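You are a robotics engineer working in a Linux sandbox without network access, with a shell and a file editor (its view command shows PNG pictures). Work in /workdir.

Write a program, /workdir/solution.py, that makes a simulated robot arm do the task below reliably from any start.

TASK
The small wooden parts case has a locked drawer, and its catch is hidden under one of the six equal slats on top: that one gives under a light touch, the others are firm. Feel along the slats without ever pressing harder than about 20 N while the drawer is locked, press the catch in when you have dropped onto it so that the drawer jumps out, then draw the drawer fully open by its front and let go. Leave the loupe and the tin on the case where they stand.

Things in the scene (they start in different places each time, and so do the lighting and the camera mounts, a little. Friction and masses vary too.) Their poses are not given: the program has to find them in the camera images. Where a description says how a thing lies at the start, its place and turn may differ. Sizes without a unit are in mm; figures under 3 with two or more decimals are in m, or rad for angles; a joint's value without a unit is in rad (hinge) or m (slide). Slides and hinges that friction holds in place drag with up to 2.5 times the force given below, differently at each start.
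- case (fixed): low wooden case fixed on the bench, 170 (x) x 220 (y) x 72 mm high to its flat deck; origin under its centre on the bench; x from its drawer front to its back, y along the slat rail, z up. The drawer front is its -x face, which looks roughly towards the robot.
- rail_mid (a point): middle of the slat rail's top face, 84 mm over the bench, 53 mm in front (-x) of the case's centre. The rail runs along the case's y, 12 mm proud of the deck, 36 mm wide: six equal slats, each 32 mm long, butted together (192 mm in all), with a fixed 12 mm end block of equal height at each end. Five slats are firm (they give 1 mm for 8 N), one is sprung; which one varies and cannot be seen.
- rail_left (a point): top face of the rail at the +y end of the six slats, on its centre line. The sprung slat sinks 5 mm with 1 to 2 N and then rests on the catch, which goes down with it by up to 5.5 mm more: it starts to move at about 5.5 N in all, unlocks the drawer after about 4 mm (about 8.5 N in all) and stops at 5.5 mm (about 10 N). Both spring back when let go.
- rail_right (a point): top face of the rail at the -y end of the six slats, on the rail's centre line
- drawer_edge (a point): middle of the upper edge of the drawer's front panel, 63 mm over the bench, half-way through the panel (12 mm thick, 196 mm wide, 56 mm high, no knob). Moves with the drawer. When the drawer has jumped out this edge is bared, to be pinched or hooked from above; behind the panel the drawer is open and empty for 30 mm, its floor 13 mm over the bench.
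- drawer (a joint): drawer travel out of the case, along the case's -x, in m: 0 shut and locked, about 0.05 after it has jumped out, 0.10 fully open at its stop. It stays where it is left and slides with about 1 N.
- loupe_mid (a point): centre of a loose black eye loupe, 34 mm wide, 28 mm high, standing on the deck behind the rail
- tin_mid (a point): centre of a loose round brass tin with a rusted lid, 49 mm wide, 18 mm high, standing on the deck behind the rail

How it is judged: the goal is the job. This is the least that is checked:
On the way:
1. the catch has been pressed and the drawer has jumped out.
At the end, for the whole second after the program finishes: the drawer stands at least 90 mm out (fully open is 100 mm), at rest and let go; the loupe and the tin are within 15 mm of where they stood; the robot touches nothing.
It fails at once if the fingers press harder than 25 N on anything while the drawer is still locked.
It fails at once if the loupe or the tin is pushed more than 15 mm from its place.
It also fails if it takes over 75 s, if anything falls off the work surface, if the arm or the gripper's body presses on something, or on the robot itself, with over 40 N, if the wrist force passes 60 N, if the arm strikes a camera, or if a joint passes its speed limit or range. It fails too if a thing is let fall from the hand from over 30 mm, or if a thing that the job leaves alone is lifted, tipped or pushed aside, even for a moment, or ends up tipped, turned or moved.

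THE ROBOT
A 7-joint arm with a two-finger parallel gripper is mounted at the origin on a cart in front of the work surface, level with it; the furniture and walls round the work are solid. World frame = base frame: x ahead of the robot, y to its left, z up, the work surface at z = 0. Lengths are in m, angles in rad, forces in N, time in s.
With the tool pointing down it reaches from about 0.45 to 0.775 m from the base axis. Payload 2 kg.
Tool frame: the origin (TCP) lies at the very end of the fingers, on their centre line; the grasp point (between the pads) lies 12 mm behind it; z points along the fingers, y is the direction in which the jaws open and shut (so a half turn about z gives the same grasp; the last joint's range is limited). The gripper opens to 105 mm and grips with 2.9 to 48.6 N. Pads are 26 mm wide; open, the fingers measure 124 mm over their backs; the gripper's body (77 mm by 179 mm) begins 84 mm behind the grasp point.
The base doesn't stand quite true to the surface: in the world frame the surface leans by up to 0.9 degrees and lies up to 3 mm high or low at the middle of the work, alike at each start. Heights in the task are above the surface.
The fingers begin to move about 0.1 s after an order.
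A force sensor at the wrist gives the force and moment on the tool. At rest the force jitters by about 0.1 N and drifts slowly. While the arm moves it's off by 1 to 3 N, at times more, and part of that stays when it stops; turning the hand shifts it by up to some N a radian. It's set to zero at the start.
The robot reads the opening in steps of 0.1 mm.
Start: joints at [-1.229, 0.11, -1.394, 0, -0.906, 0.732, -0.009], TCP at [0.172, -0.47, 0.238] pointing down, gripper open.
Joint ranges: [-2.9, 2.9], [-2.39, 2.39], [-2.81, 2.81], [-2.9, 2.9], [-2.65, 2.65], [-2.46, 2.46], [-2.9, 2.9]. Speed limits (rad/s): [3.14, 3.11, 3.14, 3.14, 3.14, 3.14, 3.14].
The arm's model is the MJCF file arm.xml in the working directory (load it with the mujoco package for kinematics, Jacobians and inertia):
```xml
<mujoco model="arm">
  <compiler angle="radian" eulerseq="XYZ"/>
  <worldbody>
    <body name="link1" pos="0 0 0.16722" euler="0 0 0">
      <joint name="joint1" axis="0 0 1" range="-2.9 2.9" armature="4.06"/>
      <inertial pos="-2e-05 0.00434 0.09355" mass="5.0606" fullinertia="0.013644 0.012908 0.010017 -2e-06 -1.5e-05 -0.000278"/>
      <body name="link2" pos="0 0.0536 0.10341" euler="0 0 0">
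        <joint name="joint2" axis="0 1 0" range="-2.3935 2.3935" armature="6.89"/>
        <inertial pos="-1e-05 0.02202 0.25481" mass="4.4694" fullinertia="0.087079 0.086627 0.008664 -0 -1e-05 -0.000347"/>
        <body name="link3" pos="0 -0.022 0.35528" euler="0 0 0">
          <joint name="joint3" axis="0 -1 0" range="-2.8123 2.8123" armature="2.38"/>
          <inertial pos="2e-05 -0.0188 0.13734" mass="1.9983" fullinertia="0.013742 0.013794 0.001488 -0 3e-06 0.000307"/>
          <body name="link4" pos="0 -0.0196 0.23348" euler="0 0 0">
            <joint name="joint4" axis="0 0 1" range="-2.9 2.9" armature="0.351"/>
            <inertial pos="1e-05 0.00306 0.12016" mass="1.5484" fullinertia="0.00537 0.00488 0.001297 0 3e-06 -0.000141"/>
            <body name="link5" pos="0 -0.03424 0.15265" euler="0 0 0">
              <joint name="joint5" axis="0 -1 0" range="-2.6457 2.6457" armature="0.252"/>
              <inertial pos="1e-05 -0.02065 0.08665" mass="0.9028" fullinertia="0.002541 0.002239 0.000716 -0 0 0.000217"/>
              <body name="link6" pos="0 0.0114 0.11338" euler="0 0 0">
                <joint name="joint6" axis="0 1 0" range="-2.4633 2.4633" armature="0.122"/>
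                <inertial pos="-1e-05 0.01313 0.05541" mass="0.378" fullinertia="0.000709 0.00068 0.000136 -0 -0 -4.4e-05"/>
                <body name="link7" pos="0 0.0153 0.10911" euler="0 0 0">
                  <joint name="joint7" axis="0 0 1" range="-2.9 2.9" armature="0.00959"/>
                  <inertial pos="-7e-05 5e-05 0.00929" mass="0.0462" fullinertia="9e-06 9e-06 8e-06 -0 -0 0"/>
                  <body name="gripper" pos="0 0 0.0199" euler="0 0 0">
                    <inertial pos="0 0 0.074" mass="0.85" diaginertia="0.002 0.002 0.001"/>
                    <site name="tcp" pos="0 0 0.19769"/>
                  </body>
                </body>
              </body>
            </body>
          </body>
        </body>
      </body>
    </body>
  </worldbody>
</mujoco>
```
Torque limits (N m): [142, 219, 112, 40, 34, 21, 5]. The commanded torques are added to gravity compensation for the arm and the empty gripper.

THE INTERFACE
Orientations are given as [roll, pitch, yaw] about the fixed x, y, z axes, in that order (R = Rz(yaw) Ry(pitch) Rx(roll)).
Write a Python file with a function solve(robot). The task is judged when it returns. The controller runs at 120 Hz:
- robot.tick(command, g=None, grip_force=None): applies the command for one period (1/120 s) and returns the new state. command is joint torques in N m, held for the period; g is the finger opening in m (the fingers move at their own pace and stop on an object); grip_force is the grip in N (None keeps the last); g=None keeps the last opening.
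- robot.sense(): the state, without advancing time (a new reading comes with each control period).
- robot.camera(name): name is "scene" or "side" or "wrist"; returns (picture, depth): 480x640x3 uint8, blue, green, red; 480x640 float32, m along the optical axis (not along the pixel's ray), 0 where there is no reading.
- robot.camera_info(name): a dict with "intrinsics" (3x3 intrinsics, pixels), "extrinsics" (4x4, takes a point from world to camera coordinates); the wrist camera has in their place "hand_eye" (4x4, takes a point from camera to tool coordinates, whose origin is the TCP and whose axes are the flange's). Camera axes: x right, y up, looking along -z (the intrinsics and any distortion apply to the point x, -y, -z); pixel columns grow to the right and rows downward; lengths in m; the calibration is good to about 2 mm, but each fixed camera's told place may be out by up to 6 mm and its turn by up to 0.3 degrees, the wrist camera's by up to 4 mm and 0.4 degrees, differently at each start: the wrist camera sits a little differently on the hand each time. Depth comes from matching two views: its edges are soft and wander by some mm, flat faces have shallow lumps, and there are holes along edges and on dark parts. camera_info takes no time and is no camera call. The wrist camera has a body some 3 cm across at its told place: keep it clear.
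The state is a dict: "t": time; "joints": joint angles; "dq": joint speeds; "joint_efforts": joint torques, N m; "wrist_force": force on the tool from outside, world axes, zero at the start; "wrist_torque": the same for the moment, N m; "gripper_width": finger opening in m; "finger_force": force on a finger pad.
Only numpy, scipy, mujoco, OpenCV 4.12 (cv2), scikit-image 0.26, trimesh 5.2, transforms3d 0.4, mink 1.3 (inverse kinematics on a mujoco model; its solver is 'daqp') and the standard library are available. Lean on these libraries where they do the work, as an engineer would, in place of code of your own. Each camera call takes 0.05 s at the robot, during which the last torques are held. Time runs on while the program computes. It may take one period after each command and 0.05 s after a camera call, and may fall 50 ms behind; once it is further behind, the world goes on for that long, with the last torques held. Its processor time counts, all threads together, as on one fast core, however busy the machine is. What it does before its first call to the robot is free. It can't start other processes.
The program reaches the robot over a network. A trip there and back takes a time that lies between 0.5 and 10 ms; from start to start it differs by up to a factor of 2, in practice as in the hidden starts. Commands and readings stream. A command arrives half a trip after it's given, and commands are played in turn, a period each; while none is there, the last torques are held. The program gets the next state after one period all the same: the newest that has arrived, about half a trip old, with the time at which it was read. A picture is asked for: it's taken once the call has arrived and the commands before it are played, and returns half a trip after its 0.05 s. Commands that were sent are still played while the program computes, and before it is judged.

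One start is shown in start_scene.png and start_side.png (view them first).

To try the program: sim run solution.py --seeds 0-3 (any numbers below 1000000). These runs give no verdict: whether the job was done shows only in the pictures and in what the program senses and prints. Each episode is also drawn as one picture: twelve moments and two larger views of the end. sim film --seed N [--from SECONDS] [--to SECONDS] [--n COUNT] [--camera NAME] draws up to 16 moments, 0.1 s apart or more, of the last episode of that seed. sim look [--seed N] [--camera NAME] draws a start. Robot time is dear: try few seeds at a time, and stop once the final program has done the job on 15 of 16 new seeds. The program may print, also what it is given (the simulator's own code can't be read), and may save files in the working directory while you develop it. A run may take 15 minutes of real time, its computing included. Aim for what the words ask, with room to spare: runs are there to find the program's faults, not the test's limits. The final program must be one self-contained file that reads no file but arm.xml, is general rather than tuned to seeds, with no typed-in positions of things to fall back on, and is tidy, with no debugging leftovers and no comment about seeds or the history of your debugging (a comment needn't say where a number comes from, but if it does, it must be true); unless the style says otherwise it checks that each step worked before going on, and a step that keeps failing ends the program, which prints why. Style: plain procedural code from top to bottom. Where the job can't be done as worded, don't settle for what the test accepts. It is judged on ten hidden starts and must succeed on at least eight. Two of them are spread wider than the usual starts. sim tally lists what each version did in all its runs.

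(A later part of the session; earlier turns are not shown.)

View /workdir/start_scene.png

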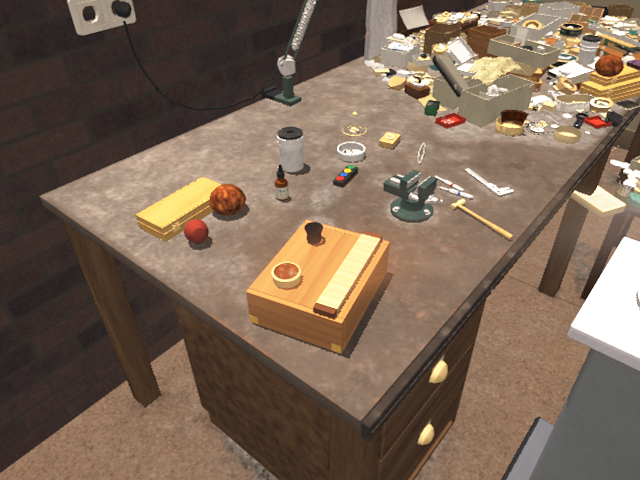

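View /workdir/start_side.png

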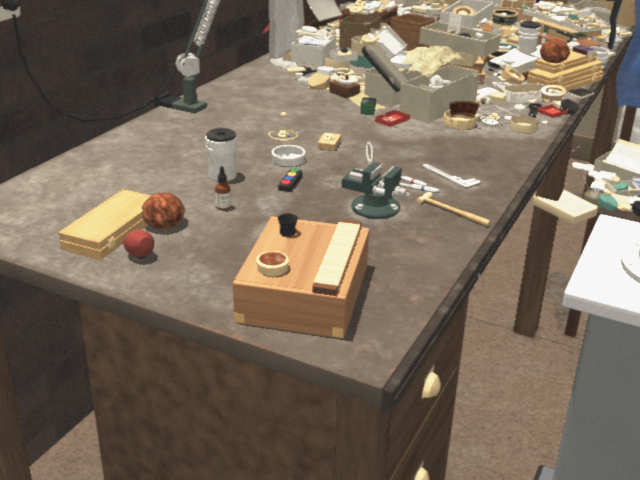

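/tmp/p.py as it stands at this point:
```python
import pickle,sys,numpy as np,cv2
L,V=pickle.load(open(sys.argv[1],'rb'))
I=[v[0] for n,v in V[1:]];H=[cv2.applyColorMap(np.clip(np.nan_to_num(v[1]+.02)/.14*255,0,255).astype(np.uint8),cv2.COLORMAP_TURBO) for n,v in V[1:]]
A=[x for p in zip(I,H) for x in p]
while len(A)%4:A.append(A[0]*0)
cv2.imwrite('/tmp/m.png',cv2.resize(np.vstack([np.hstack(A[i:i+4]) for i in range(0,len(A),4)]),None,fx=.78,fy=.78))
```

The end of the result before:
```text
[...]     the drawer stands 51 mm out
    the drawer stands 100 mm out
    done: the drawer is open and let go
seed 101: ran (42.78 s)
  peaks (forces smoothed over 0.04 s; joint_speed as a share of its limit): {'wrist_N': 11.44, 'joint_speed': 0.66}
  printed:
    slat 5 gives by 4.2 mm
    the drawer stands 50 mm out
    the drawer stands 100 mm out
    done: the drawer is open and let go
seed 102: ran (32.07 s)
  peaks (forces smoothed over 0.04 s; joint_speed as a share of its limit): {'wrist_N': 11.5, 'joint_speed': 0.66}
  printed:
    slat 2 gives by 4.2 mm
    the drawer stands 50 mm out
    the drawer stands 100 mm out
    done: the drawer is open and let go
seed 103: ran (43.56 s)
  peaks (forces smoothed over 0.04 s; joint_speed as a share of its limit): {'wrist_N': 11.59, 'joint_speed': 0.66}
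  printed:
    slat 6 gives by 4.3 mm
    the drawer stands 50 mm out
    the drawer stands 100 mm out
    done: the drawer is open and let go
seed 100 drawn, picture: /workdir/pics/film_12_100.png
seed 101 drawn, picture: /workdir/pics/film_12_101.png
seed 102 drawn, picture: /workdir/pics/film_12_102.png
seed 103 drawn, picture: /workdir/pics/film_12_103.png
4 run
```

```bash
cd /workdir; sim run solution.py --seeds 104-109 | grep -v drawn
```

```text
seed 104: ran (38.85 s)
  peaks (forces smoothed over 0.04 s; joint_speed as a share of its limit): {'wrist_N': 11.06, 'joint_speed': 0.66}
  printed:
    slat 4 gives by 4.1 mm
    the drawer stands 51 mm out
    the drawer stands 100 mm out
    done: the drawer is open and let go
seed 105: ran (36.17 s)
  peaks (forces smoothed over 0.04 s; joint_speed as a share of its limit): {'wrist_N': 11.63, 'joint_speed': 0.66}
  printed:
    slat 3 gives by 4.3 mm
    the drawer stands 50 mm out
    the drawer stands 100 mm out
    done: the drawer is open and let go
seed 106: ran (36.09 s)
  peaks (forces smoothed over 0.04 s; joint_speed as a share of its limit): {'wrist_N': 11.63, 'joint_speed': 0.66}
  printed:
    slat 3 gives by 4.2 mm
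    the drawer stands 49 mm out
    the drawer stands 100 mm out
    done: the drawer is open and let go
seed 107: ran (32.75 s)
  peaks (forces smoothed over 0.04 s; joint_speed as a share of its limit): {'wrist_N': 11.72, 'joint_speed': 0.66}
  printed:
    slat 2 gives by 4.2 mm
    the drawer stands 49 mm out
    the drawer stands 100 mm out
    done: the drawer is open and let go
seed 108: ran (35.89 s)
  peaks (forces smoothed over 0.04 s; joint_speed as a share of its limit): {'wrist_N': 11.21, 'joint_speed': 0.66}
  printed:
    slat 3 gives by 4.2 mm
    the drawer stands 50 mm out
    the drawer stands 100 mm out
    done: the drawer is open and let go
seed 109: ran (41.62 s)
  peaks (forces smoothed over 0.04 s; joint_speed as a share of its limit): {'wrist_N': 11.34, 'joint_speed': 0.66}
  printed:
    slat 5 gives by 4.3 mm
    the drawer stands 52 mm out
    the drawer stands 100 mm out
    done: the drawer is open and let go
6 run
```

```bash
cd /workdir; sim run solution.py --seeds 110-115 | grep -v drawn; sim tally; python - <<'E'
import cv2,glob,numpy as np
T=[]
for s in range(100,116):
    I=cv2.imread(glob.glob(f'pics/film_*_{s}.png')[0])
    t=cv2.resize(np.hstack([I[60:180,90:250],I[510:630,990:1150]]),None,fx=2,fy=2,interpolation=cv2.INTER_CUBIC)
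    t=cv2.convertScaleAbs(t,alpha=1.5);cv2.putText(t,str(s),(5,20),0,.7,(0,255,255),2);T.append(t)
T+=[T[0]*0]*2
cv2.imwrite('/tmp/m.png',np.vstack([np.hstack(T[i:i+3]) for i in range(0,18,3)]))
E
```

View /tmp/m.png

```bash
cd /workdir; cat solution.py
```

```text
seed 110: ran (34.09 s)
  peaks (forces smoothed over 0.04 s; joint_speed as a share of its limit): {'wrist_N': 11.48, 'joint_speed': 0.66}
  printed:
    slat 2 gives by 4.4 mm
    the drawer stands 50 mm out
    the drawer stands 100 mm out
    done: the drawer is open and let go
seed 111: ran (33.54 s)
  peaks (forces smoothed over 0.04 s; joint_speed as a share of its limit): {'wrist_N': 11.43, 'joint_speed': 0.66}
  printed:
    slat 2 gives by 4.3 mm
    the drawer stands 50 mm out
    the drawer stands 100 mm out
    done: the drawer is open and let go
seed 112: ran (34.3 s)
  peaks (forces smoothed over 0.04 s; joint_speed as a share of its limit): {'wrist_N': 11.8, 'joint_speed': 0.66}
  printed:
    slat 2 gives by 4.3 mm
    the drawer stands 44 mm out
    the drawer stands 100 mm out
    done: the drawer is open and let go
seed 113: ran (42.12 s)
  peaks (forces smoothed over 0.04 s; joint_speed as a share of its limit): {'wrist_N': 11.57, 'joint_speed': 0.66}
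  printed:
    slat 6 gives by 4.2 mm
    the drawer stands 50 mm out
    the drawer stands 100 mm out
    done: the drawer is open and let go
seed 114: ran (41.65 s)
  peaks (forces smoothed over 0.04 s; joint_speed as a share of its limit): {'wrist_N': 11.8, 'joint_speed': 0.66}
  printed:
    slat 6 gives by 4.5 mm
    the drawer stands 50 mm out
    the drawer stands 100 mm out
    done: the drawer is open and let go
seed 115: ran (39.28 s)
  peaks (forces smoothed over 0.04 s; joint_speed as a share of its limit): {'wrist_N': 11.91, 'joint_speed': 0.66}
  printed:
    slat 5 gives by 4.2 mm
    the drawer stands 48 mm out
    the drawer stands 100 mm out
    done: the drawer is open and let go
6 run
version 1, cap.py: 2 runs, on seeds 1-2; peak wrist force 0 N, highest fall 0 mm, largest shift of a thing to be left alone 0 mm
version 2, exp.py: 1 runs, on seeds 1; peak wrist force 1 N, highest fall 0 mm, largest shift of a thing to be left alone 0 mm
version 3, exp.py: 1 runs, on seeds 1; peak wrist force 12 N, highest fall 0 mm, largest shift of a thing to be left alone 0 mm
version 4, exp.py: 4 runs, on seeds 2-5; peak wrist force 18 N, highest fall 0 mm, largest shift of a thing to be left alone 0 mm
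version 5, solution.py as it stands: 16 runs, on seeds 100-115; peak wrist force 12 N, highest fall 0 mm, largest shift of a thing to be left alone 0 mm
```

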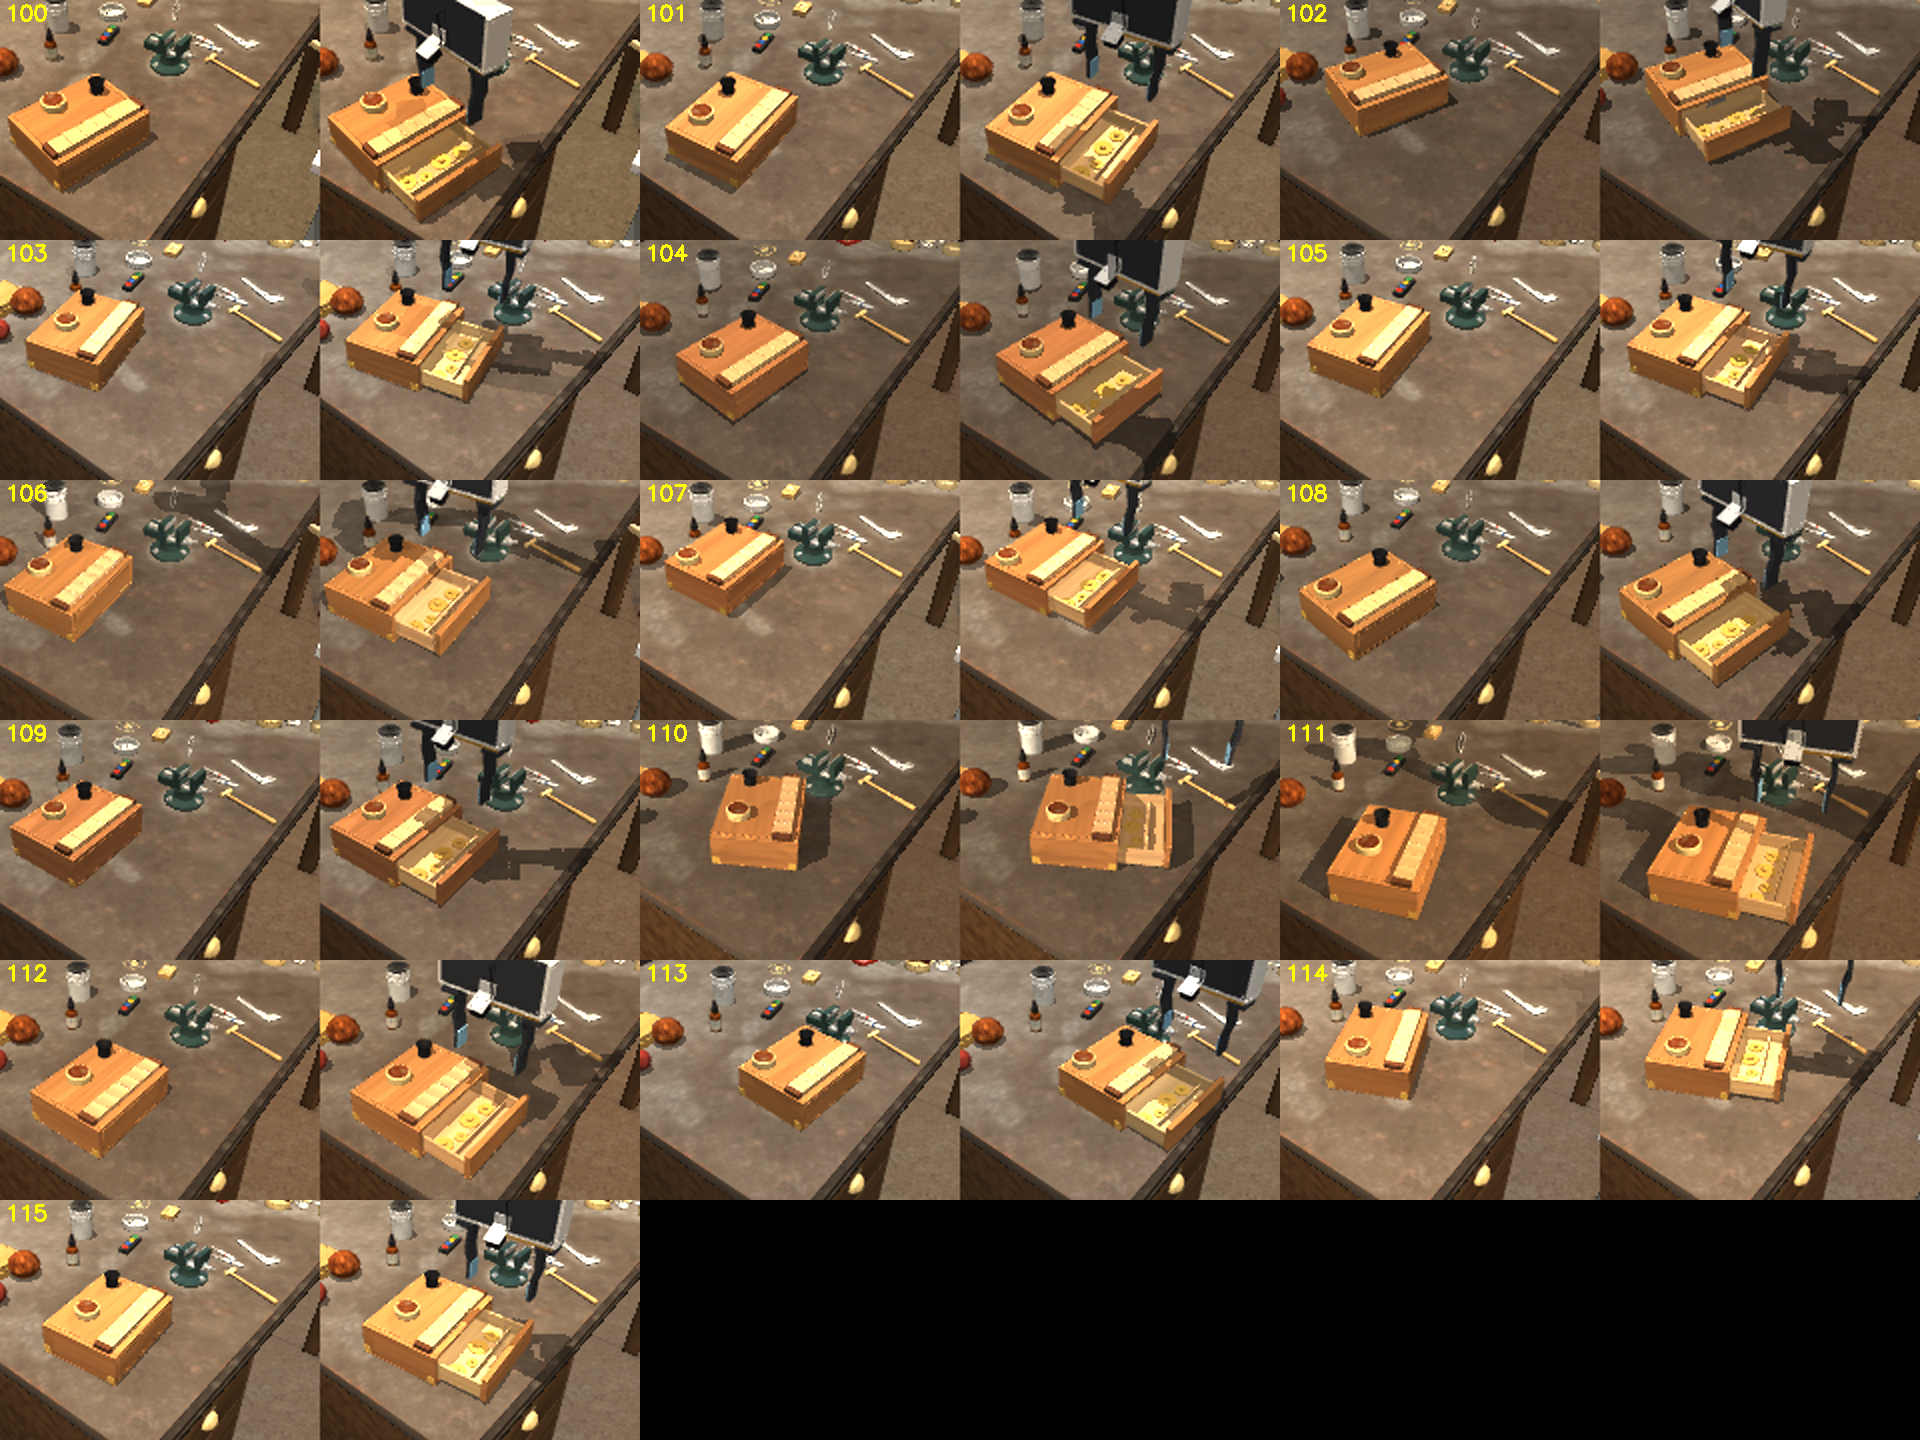

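```text
"""Find the sprung slat of the parts case by touch, press its catch and draw the drawer open."""
from types import SimpleNamespace

import cv2
import mink
import mujoco
import numpy as np
from scipy.ndimage import gaussian_filter1d
from scipy.spatial.transform import Rotation

DT = 1 / 120
UP = np.array([0.0, 0.0, 1.0])

# The case (m).
RAIL_HEIGHT = 0.084
RAIL_PROUD = 0.012
RAIL_WIDTH = 0.036
SLAT_COUNT = 6
SLAT_LENGTH = 0.032
RAIL_LENGTH = SLAT_COUNT * SLAT_LENGTH
PANEL_BELOW_RAIL = 0.021
PANEL_BEFORE_RAIL = 0.026     # with the drawer shut
PANEL_THICKNESS = 0.012
JUMP_TRAVEL = 0.050
FULL_TRAVEL = 0.100

# Looking, feeling and pulling (m, m/s, N).
COARSE_CELL = 0.003
FINE_CELL = 0.0005
VIEW_HEIGHT = 0.13
VIEW_SHIFT = 0.035            # along the tool's y, where the hand does not block the camera
HOVER = 0.013
TOUCH_SPEED = 0.010
TOUCH_FORCE = 4.5
PRESS_FORCE = 16.5
PRESS_DEPTH = 0.0054          # past the point where the catch unlocks, short of its stop
SPRUNG_DROP = 0.0028
WIDE_OPEN = 0.105
PINCH_OPENING = 0.034
PINCH_DEPTH = 0.016
GRIP_FORCE = 10.0
PULL_SPEED = 0.022
STOP_FORCE = 8.0
PULL_GIVE = 0.0004            # m/s per N across the pull
OPEN_ENOUGH = 0.095

# Joint servo: gains per unit of inertia, torques in N m.
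KP, KD, KI = 400.0, 32.0, 1200.0
FRICTION = np.array([7.5, 10.5, 5.6, 1.0, 1.35, 1.0, 0.22])
VISCOSITY = np.array([0.0, 0.0, 0.0, 0.0, 0.0, 0.0, 0.18])
INTEGRAL_LIMIT = np.array([6.0, 9.0, 6.0, 2.0, 2.0, 1.5, 0.4])
TORQUE_LIMIT = 0.5 * np.array([142, 219, 112, 40, 34, 21, 5])


# ---------------------------------------------------------------- motion

def heading(yaw):
    return np.array([np.cos(yaw), np.sin(yaw), 0.0])


def tool_pose(arm):
    """The measured pose of the tool."""
    arm.data.qpos[:] = arm.state["joints"]
    mujoco.mj_kinematics(arm.model, arm.data)
    pose = np.eye(4)
    pose[:3, :3] = arm.data.site("tcp").xmat.reshape(3, 3)
    pose[:3, 3] = arm.data.site("tcp").xpos
    return pose


def connect(robot):
    """Gather the arm's model, its newest state and the servo's set points.

    The tool always points down. At a given yaw the wrist camera is on the side that
    heading(yaw) points to, and the jaws open across that direction.
    """
    model = mujoco.MjModel.from_xml_path("arm.xml")
    arm = SimpleNamespace(
        robot=robot, model=model, data=mujoco.MjData(model), config=mink.Configuration(model),
        frame_task=mink.FrameTask("tcp", "site", position_cost=1.0, orientation_cost=0.5),
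        posture_task=mink.PostureTask(model, cost=1e-3 * np.array([0, 1, 1, 1, 1, 0.5, 0])),
        quiet_wrist_task=mink.DampingTask(model, cost=1e-2 * np.array([0, 0, 0, 0, 0, 1, 0])),
        limits=[mink.ConfigurationLimit(model, min_distance_from_limits=0.08)],
        speeds=np.zeros(7), integral=np.zeros(7))
    arm.state = robot.sense()
    arm.joints = arm.state["joints"].copy()
    arm.posture_task.set_target(arm.joints)
    pose = tool_pose(arm)
    arm.point, arm.yaw = pose[:3, 3], np.arctan2(-pose[1, 0], -pose[0, 0])
    return arm


def inverse_kinematics(arm, point, yaw, guess, side_task, iterations):
    rotation = mink.SO3.from_matrix(Rotation.from_euler("xyz", [0.0, np.pi, yaw]).as_matrix())
    arm.frame_task.set_target(mink.SE3.from_rotation_and_translation(rotation, point))
    arm.config.update(guess)
    for _ in range(iterations):
        step = mink.solve_ik(arm.config, [arm.frame_task, side_task], 1.0, "daqp",
                             damping=1e-7, limits=arm.limits)
        arm.config.integrate_inplace(step, 1.0 / max(1.0, np.abs(step).max() / 0.3))
    if np.linalg.norm(arm.frame_task.compute_error(arm.config)) > 0.002:
        raise RuntimeError(f"the arm cannot reach {np.round(point, 3)}")
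    return arm.config.q


def servo(arm, joints, opening=None):
    """Track the joint set point for one period: computed torque plus friction compensation."""
    speeds = (joints - arm.joints) / DT
    accelerations = np.clip((speeds - arm.speeds) / DT, -6.0, 6.0)
    error = arm.joints - arm.state["joints"]
    arm.joints, arm.speeds = joints, speeds
    arm.data.qpos[:] = arm.state["joints"]
    mujoco.mj_forward(arm.model, arm.data)
    drive, growth = np.zeros(7), np.zeros(7)
    mujoco.mj_mulM(arm.model, arm.data, drive,
                   accelerations + KP * error + KD * (speeds - arm.state["dq"]))
    mujoco.mj_mulM(arm.model, arm.data, growth, KI * error * DT)
    # The integral leaks so that it does not wind up against a sticking joint.
    arm.integral = np.clip((1 - DT) * arm.integral + growth, -INTEGRAL_LIMIT, INTEGRAL_LIMIT)
    friction = FRICTION * np.tanh((speeds + 2.0 * error) / 0.004) + VISCOSITY * speeds
    torque = drive + arm.integral + friction
    arm.state = arm.robot.tick(np.clip(torque, -TORQUE_LIMIT, TORQUE_LIMIT), opening, GRIP_FORCE)


def hold(arm, seconds, opening=None):
    """Stand still; returns the mean wrist force over the last tenth of a second."""
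    forces = []
    for _ in range(round(seconds / DT)):
        servo(arm, arm.joints, opening)
        forces.append(arm.state["wrist_force"])
    return np.mean(forces[-12:], axis=0)


def set_fingers(arm, opening):
    """Order an opening, wait until the fingers stand still and return the opening reached."""
    hold(arm, 0.25, opening)
    for _ in range(30):
        width = arm.state["gripper_width"]
        hold(arm, 0.1)
        if abs(arm.state["gripper_width"] - width) < 0.0003:
            break
    return arm.state["gripper_width"]


def smooth_steps(seconds):
    s = np.linspace(0.0, 1.0, round(seconds / DT) + 1)[1:]
    return s ** 3 * (10 - 15 * s + 6 * s ** 2)


def swing(arm, point, yaw):
    """Move in joint space, so that the tool sweeps round the base."""
    turn = np.arctan2(point[1], point[0]) - np.arctan2(arm.point[1], arm.point[0])
    start = arm.joints
    guess = np.clip(start + np.r_[turn, np.zeros(5), turn - (yaw - arm.yaw)], -2.8, 2.8)
    goal = inverse_kinematics(arm, point, yaw, guess, arm.posture_task, 25)
    distance = np.abs(goal - start)
    for s in smooth_steps(0.6 + max(distance[:6].max() / 0.8, distance[6] / 1.4)):
        servo(arm, start + s * (goal - start))
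    arm.point, arm.yaw = point, yaw


def step_to(arm, point):
    servo(arm, inverse_kinematics(arm, point, arm.yaw, arm.joints, arm.quiet_wrist_task, 2))
    arm.point = point


def move(arm, point):
    """Move the tool along a straight line."""
    start = arm.point
    for s in smooth_steps(0.35 + np.linalg.norm(point - start) / 0.12):
        step_to(arm, start + s * (point - start))


def advance(arm, direction, distance, speed, force_limit, free_force, give=0.0):
    """Creep along direction, yielding to sideways force by give.

    Returns True as soon as the opposing force reaches force_limit.
    """
    for _ in range(round(distance / (speed * DT))):
        force = arm.state["wrist_force"] - free_force
        if -force @ direction > force_limit:
            return True
        sideways = force - (force @ direction) * direction
        step_to(arm, arm.point + (speed * direction + give * sideways) * DT)
    return False


# ---------------------------------------------------------------- vision

def take_view(arm, name):
    """A picture, the height seen in each pixel (0 in holes) and the world-to-pixel projection."""
    hold(arm, 0.3)
    info = arm.robot.camera_info(name)
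    if name == "wrist":
        pose = tool_pose(arm) @ info["hand_eye"]
    else:
        pose = np.linalg.inv(info["extrinsics"])
    pose = pose @ np.diag([1.0, -1.0, -1.0, 1.0])
    picture, depth = arm.robot.camera(name)
    rise = (pose[:3, :3] @ np.linalg.inv(info["intrinsics"]))[2]
    rows, columns = np.ogrid[:depth.shape[0], :depth.shape[1]]
    height = pose[2, 3] + depth * (rise[0] * columns + rise[1] * rows + rise[2])
    height = np.where(depth > 0, height, 0.0).astype(np.float32)
    hold(arm, 0.05)
    return picture, height, info["intrinsics"] @ np.linalg.inv(pose)[:3]


def look_down_on(arm, point, yaw):
    """A wrist view of point from above, between the open fingers."""
    hold(arm, DT, WIDE_OPEN)
    swing(arm, point + VIEW_HEIGHT * UP - VIEW_SHIFT * heading(yaw + np.pi / 2), yaw)
    return take_view(arm, "wrist")


def plan_view(view, centre, yaw, half_x, half_y, cell):
    """Picture and heights resampled on the level plane through centre, and the cell-to-world map.

    Columns count along heading(yaw) and rows to the left of it.
    """
    picture, height, projection = view
    x_axis, y_axis = heading(yaw), heading(yaw + np.pi / 2)
    corner = centre - half_x * x_axis - half_y * y_axis
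    grid = np.column_stack([cell * x_axis, cell * y_axis, corner])
    homography = projection @ np.vstack([grid, [0, 0, 1]])
    size = (round(2 * half_x / cell) + 1, round(2 * half_y / cell) + 1)
    flags = cv2.INTER_LINEAR | cv2.WARP_INVERSE_MAP
    return (cv2.warpPerspective(picture, homography, size, flags=flags),
            cv2.warpPerspective(height, homography, size, flags=flags), grid)


def morph(mask, operation):
    kernel = cv2.getStructuringElement(cv2.MORPH_ELLIPSE, (5, 5))
    return cv2.morphologyEx(mask.astype(np.uint8), operation, kernel)


def spot_rail(view):
    """Rough middle of the rail and yaw of the case from a fixed camera, or None.

    The rail is a pale strip of the right size with a darker deck behind it.
    """
    picture, height, grid = plan_view(view, RAIL_HEIGHT * UP, 0.0, 0.96, 0.96, COARSE_CELL)
    plateau = morph(np.abs(height - RAIL_HEIGHT) < 0.035, cv2.MORPH_CLOSE) > 0
    # Red is left out: both woods saturate it in bright light.
    paleness = cv2.addWeighted(picture[..., 0], 0.5, picture[..., 1], 0.5, 0.0)
    deck_x, deck_y = np.mgrid[0.025:0.09:0.005, -0.08:0.08:0.005].reshape(2, -1, 1) / COARSE_CELL
    best, best_misfit = None, 0.035
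    for level in np.geomspace(50, 240, 21).astype(np.uint8):
        pale = morph(plateau & (paleness > level), cv2.MORPH_OPEN)
        deck = plateau & (pale == 0)
        for outline in cv2.findContours(pale, cv2.RETR_LIST, cv2.CHAIN_APPROX_SIMPLE)[0]:
            middle, sides, angle = cv2.minAreaRect(outline)
            misfit = (abs(max(sides) * COARSE_CELL - RAIL_LENGTH)
                      + abs(min(sides) * COARSE_CELL - RAIL_WIDTH))
            if misfit >= best_misfit:
                continue
            point = grid @ [*middle, 1.0]
            bearing = np.arctan2(point[1], point[0])
            yaw = np.radians(angle + (90 if sides[0] > sides[1] else 0))
            yaw = bearing + (yaw - bearing + np.pi / 2) % np.pi - np.pi / 2
            cells = middle + (deck_x * heading(yaw) + deck_y * heading(yaw + np.pi / 2))[:, :2]
            columns, rows = np.clip(cells.round().astype(int), 0, len(deck) - 1).T
            if deck[rows, columns].mean() > 0.6:
                best, best_misfit = (point, yaw), misfit
    return best


def find_band(profile, width):
    """Offset from the profile's middle of the raised band of this width, and its lesser step."""
    cells = round(width / FINE_CELL)
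    blur = 0.002 / FINE_CELL
    steps = gaussian_filter1d(profile.astype(float), blur, order=1) * blur * np.sqrt(2 * np.pi)
    rises, falls = steps[:-cells].clip(0), (-steps[cells:]).clip(0)
    first = np.argmax(rises * falls)
    offset = (first + cells / 2 - (len(profile) - 1) / 2) * FINE_CELL
    return offset, min(rises[first], falls[first])


def measure_rail(view, rail, yaw):
    """Refine the rail's middle and the case's yaw in a wrist view.

    The sides of the rail show in depth; the ends of the slats show against the dark end blocks.
    The third value returned tells whether all four edges were clear.
    """
    half_length = 0.085
    for _ in range(3):
        section = np.median(plan_view(view, rail, yaw, 0.02, half_length, FINE_CELL)[1], axis=0)
        top = np.percentile(section, 80)
        if abs(top - RAIL_HEIGHT) > 0.025:
            return rail, yaw, False
        rail = np.array([rail[0], rail[1], top])
        height = plan_view(view, rail, yaw, 0.045, half_length, FINE_CELL)[1]
        height = height.clip(top - RAIL_PROUD, top + 0.003)
        (right, right_step), (left, left_step) = (
            find_band(np.median(half, axis=0), RAIL_WIDTH) for half in np.array_split(height, 2))
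        if min(left_step, right_step) < RAIL_PROUD / 3:
            return rail, yaw, False
        rail = rail + (left + right) / 2 * heading(yaw)
        yaw += np.arctan2(right - left, half_length)
        picture = plan_view(view, rail, yaw, 0.01, RAIL_LENGTH / 2 + 0.025, FINE_CELL)[0]
        along, contrast = find_band(np.log1p(np.median(picture[..., 1], axis=1)), RAIL_LENGTH)
        rail = rail + along * heading(yaw + np.pi / 2)
    return rail, yaw, contrast > 0.2


def panel_edge(rail, yaw, travel):
    return rail - (PANEL_BEFORE_RAIL + travel) * heading(yaw) - PANEL_BELOW_RAIL * UP


def measure_travel(view, rail, yaw):
    """How far the drawer stands out in a wrist view; 0 if its front panel is not bared."""
    middle_travel = 0.065
    centre = panel_edge(rail, yaw, middle_travel)
    height = plan_view(view, centre, yaw, 0.055, 0.07, FINE_CELL)[1]
    below_hand = np.ma.masked_greater(height, rail[2] + 0.02)
    profile = np.ma.median(below_hand, axis=0).filled(0.0)
    raised = np.flatnonzero(profile > centre[2] - 0.01)
    if len(raised) == 0:
        return 0.0
    # The panel is the foremost raised thing; whatever lies in the drawer is left out.
    profile[raised[0] + round(2.5 * PANEL_THICKNESS / FINE_CELL):] = 0.0
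    offset, step = find_band(profile.clip(centre[2] - 0.02), PANEL_THICKNESS)
    return middle_travel - offset if step > 0.005 else 0.0


# ---------------------------------------------------------------- the job

def spot_case(arm):
    """Rough middle of the rail and yaw of the case, from the fixed cameras."""
    for name in ("scene", "side", "scene", "side"):
        rough = spot_rail(take_view(arm, name))
        if rough is not None:
            return rough
    raise RuntimeError("the fixed cameras do not show the case's slat rail")


def measure_case(arm, rail, yaw):
    """Measure the rail in two opposite wrist views.

    The wrist camera's sideways mounting error cancels in the mean of the two.
    """
    quarter = np.copysign(np.pi / 2, np.arctan2(rail[1], rail[0]) - yaw)
    sightings = []
    for turn in (-quarter, quarter):
        for _ in range(3):
            rail, yaw, clear = measure_rail(look_down_on(arm, rail, yaw + turn), rail, yaw)
            if clear:
                break
        else:
            raise RuntimeError("the wrist camera does not show the slat rail clearly")
        sightings.append((rail, yaw))
    (first_rail, first_yaw), _ = sightings
    if np.linalg.norm(rail - first_rail) > 0.022 or abs(yaw - first_yaw) > 0.05:
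        raise RuntimeError("the two wrist views of the rail disagree")
    rail, yaw = (rail + first_rail) / 2, (yaw + first_yaw) / 2
    return SimpleNamespace(rail=rail, yaw=yaw, pinch_yaw=yaw + quarter,
                           seen_at_pinch_yaw=sightings[1])


def push_down(arm, point, depth, force):
    """Go over point, push to depth below it or until force is met, and lift off again.

    Returns the height at which the force was met, or None.
    """
    above = np.array([point[0], point[1], arm.point[2]])
    move(arm, above)
    met = advance(arm, -UP, above[2] - point[2] + depth, TOUCH_SPEED, force, hold(arm, 0.2))
    height = tool_pose(arm)[2, 3]
    move(arm, above)
    return height if met else None


def feel_for_sprung_slat(arm, case):
    """Touch the slats in turn until one lies lower than its neighbour.

    Returns the point where that slat rests on the catch, or None if all are firm.
    """
    offsets = (np.arange(SLAT_COUNT) - (SLAT_COUNT - 1) / 2) * SLAT_LENGTH
    slats = case.rail + np.outer(offsets, heading(case.yaw + np.pi / 2))
    # Working towards the base keeps the arm away from full stretch.
    if np.linalg.norm(slats[0]) < np.linalg.norm(slats[-1]):
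        slats = slats[::-1]
    hold(arm, DT, 0.0)
    swing(arm, slats[0] + 0.06 * UP, case.yaw)
    if set_fingers(arm, 0.0) > 0.003:
        raise RuntimeError("the fingers do not shut")
    move(arm, slats[0] + HOVER * UP)
    for index in range(SLAT_COUNT):
        height = push_down(arm, slats[index], 0.02, TOUCH_FORCE)
        if height is None:
            raise RuntimeError("the fingers met nothing where the rail was seen")
        slats[index, 2] = height
        drop = slats[max(index - 1, 0), 2] - height
        if abs(drop) > SPRUNG_DROP:
            sprung = index if drop > 0 else index - 1
            print(f"slat {sprung + 1} gives by {1000 * abs(drop):.1f} mm")
            return slats[sprung]
    return None


def look_at_drawer(arm, case, expected_travel):
    """Rise clear of the case and measure how far the drawer stands out."""
    move(arm, np.array([arm.point[0], arm.point[1], case.rail[2] + 0.06]))
    view = look_down_on(arm, panel_edge(case.rail, case.yaw, expected_travel), case.pinch_yaw)
    travel = measure_travel(view, *case.seen_at_pinch_yaw)
    print(f"the drawer stands {1000 * travel:.0f} mm out")
    return travel


def unlock_drawer(arm, rail, yaw):
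    """Find and press the catch; returns the case and the travel the drawer has jumped to."""
    for _ in range(2):
        case = measure_case(arm, rail, yaw)
        rail, yaw = case.rail, case.yaw
        slat = feel_for_sprung_slat(arm, case)
        if slat is not None:
            push_down(arm, slat, PRESS_DEPTH, PRESS_FORCE)
        travel = look_at_drawer(arm, case, JUMP_TRAVEL)
        if travel > 0:
            return case, travel
    raise RuntimeError("no slat gives" if slat is None else "the drawer does not jump out")


def pull_drawer(arm, case, travel):
    """Pinch the front panel from above, draw it to its stop and let go."""
    edge = panel_edge(case.rail, case.yaw, travel)
    outward = -heading(case.yaw)
    hold(arm, DT, PINCH_OPENING)
    swing(arm, edge + 0.045 * UP, case.pinch_yaw)
    set_fingers(arm, PINCH_OPENING)
    move(arm, edge + HOVER * UP)
    if advance(arm, -UP, HOVER + PINCH_DEPTH, PULL_SPEED, STOP_FORCE, hold(arm, 0.2)):
        print("the fingers met something on the way down to the drawer's front")
        return
    free_force = hold(arm, 0.2)
    if abs(set_fingers(arm, 0.0) - PANEL_THICKNESS) < 0.004:
        clear_run = FULL_TRAVEL - travel - 0.008
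        advance(arm, outward, clear_run, PULL_SPEED, 2 * STOP_FORCE, free_force, PULL_GIVE)
        advance(arm, outward, 0.016, TOUCH_SPEED, STOP_FORCE, free_force, PULL_GIVE)
    else:
        print("the fingers did not close on the drawer's front")
    set_fingers(arm, PINCH_OPENING)


def open_drawer(arm, case, travel):
    """Pull until the wrist camera shows the drawer fully open."""
    for _ in range(3):
        if travel < 0.035:
            raise RuntimeError("the drawer's front is not bared enough to pinch")
        pull_drawer(arm, case, travel)
        travel = look_at_drawer(arm, case, FULL_TRAVEL)
        if travel >= OPEN_ENOUGH:
            return
    raise RuntimeError("the drawer does not come fully open")


def solve(robot):
    arm = connect(robot)
    try:
        rail, yaw = spot_case(arm)
        case, travel = unlock_drawer(arm, rail, yaw)
        open_drawer(arm, case, travel)
        print("done: the drawer is open and let go")
    except RuntimeError as reason:
        print(f"stopped: {reason}")
    hold(arm, 0.3)
```

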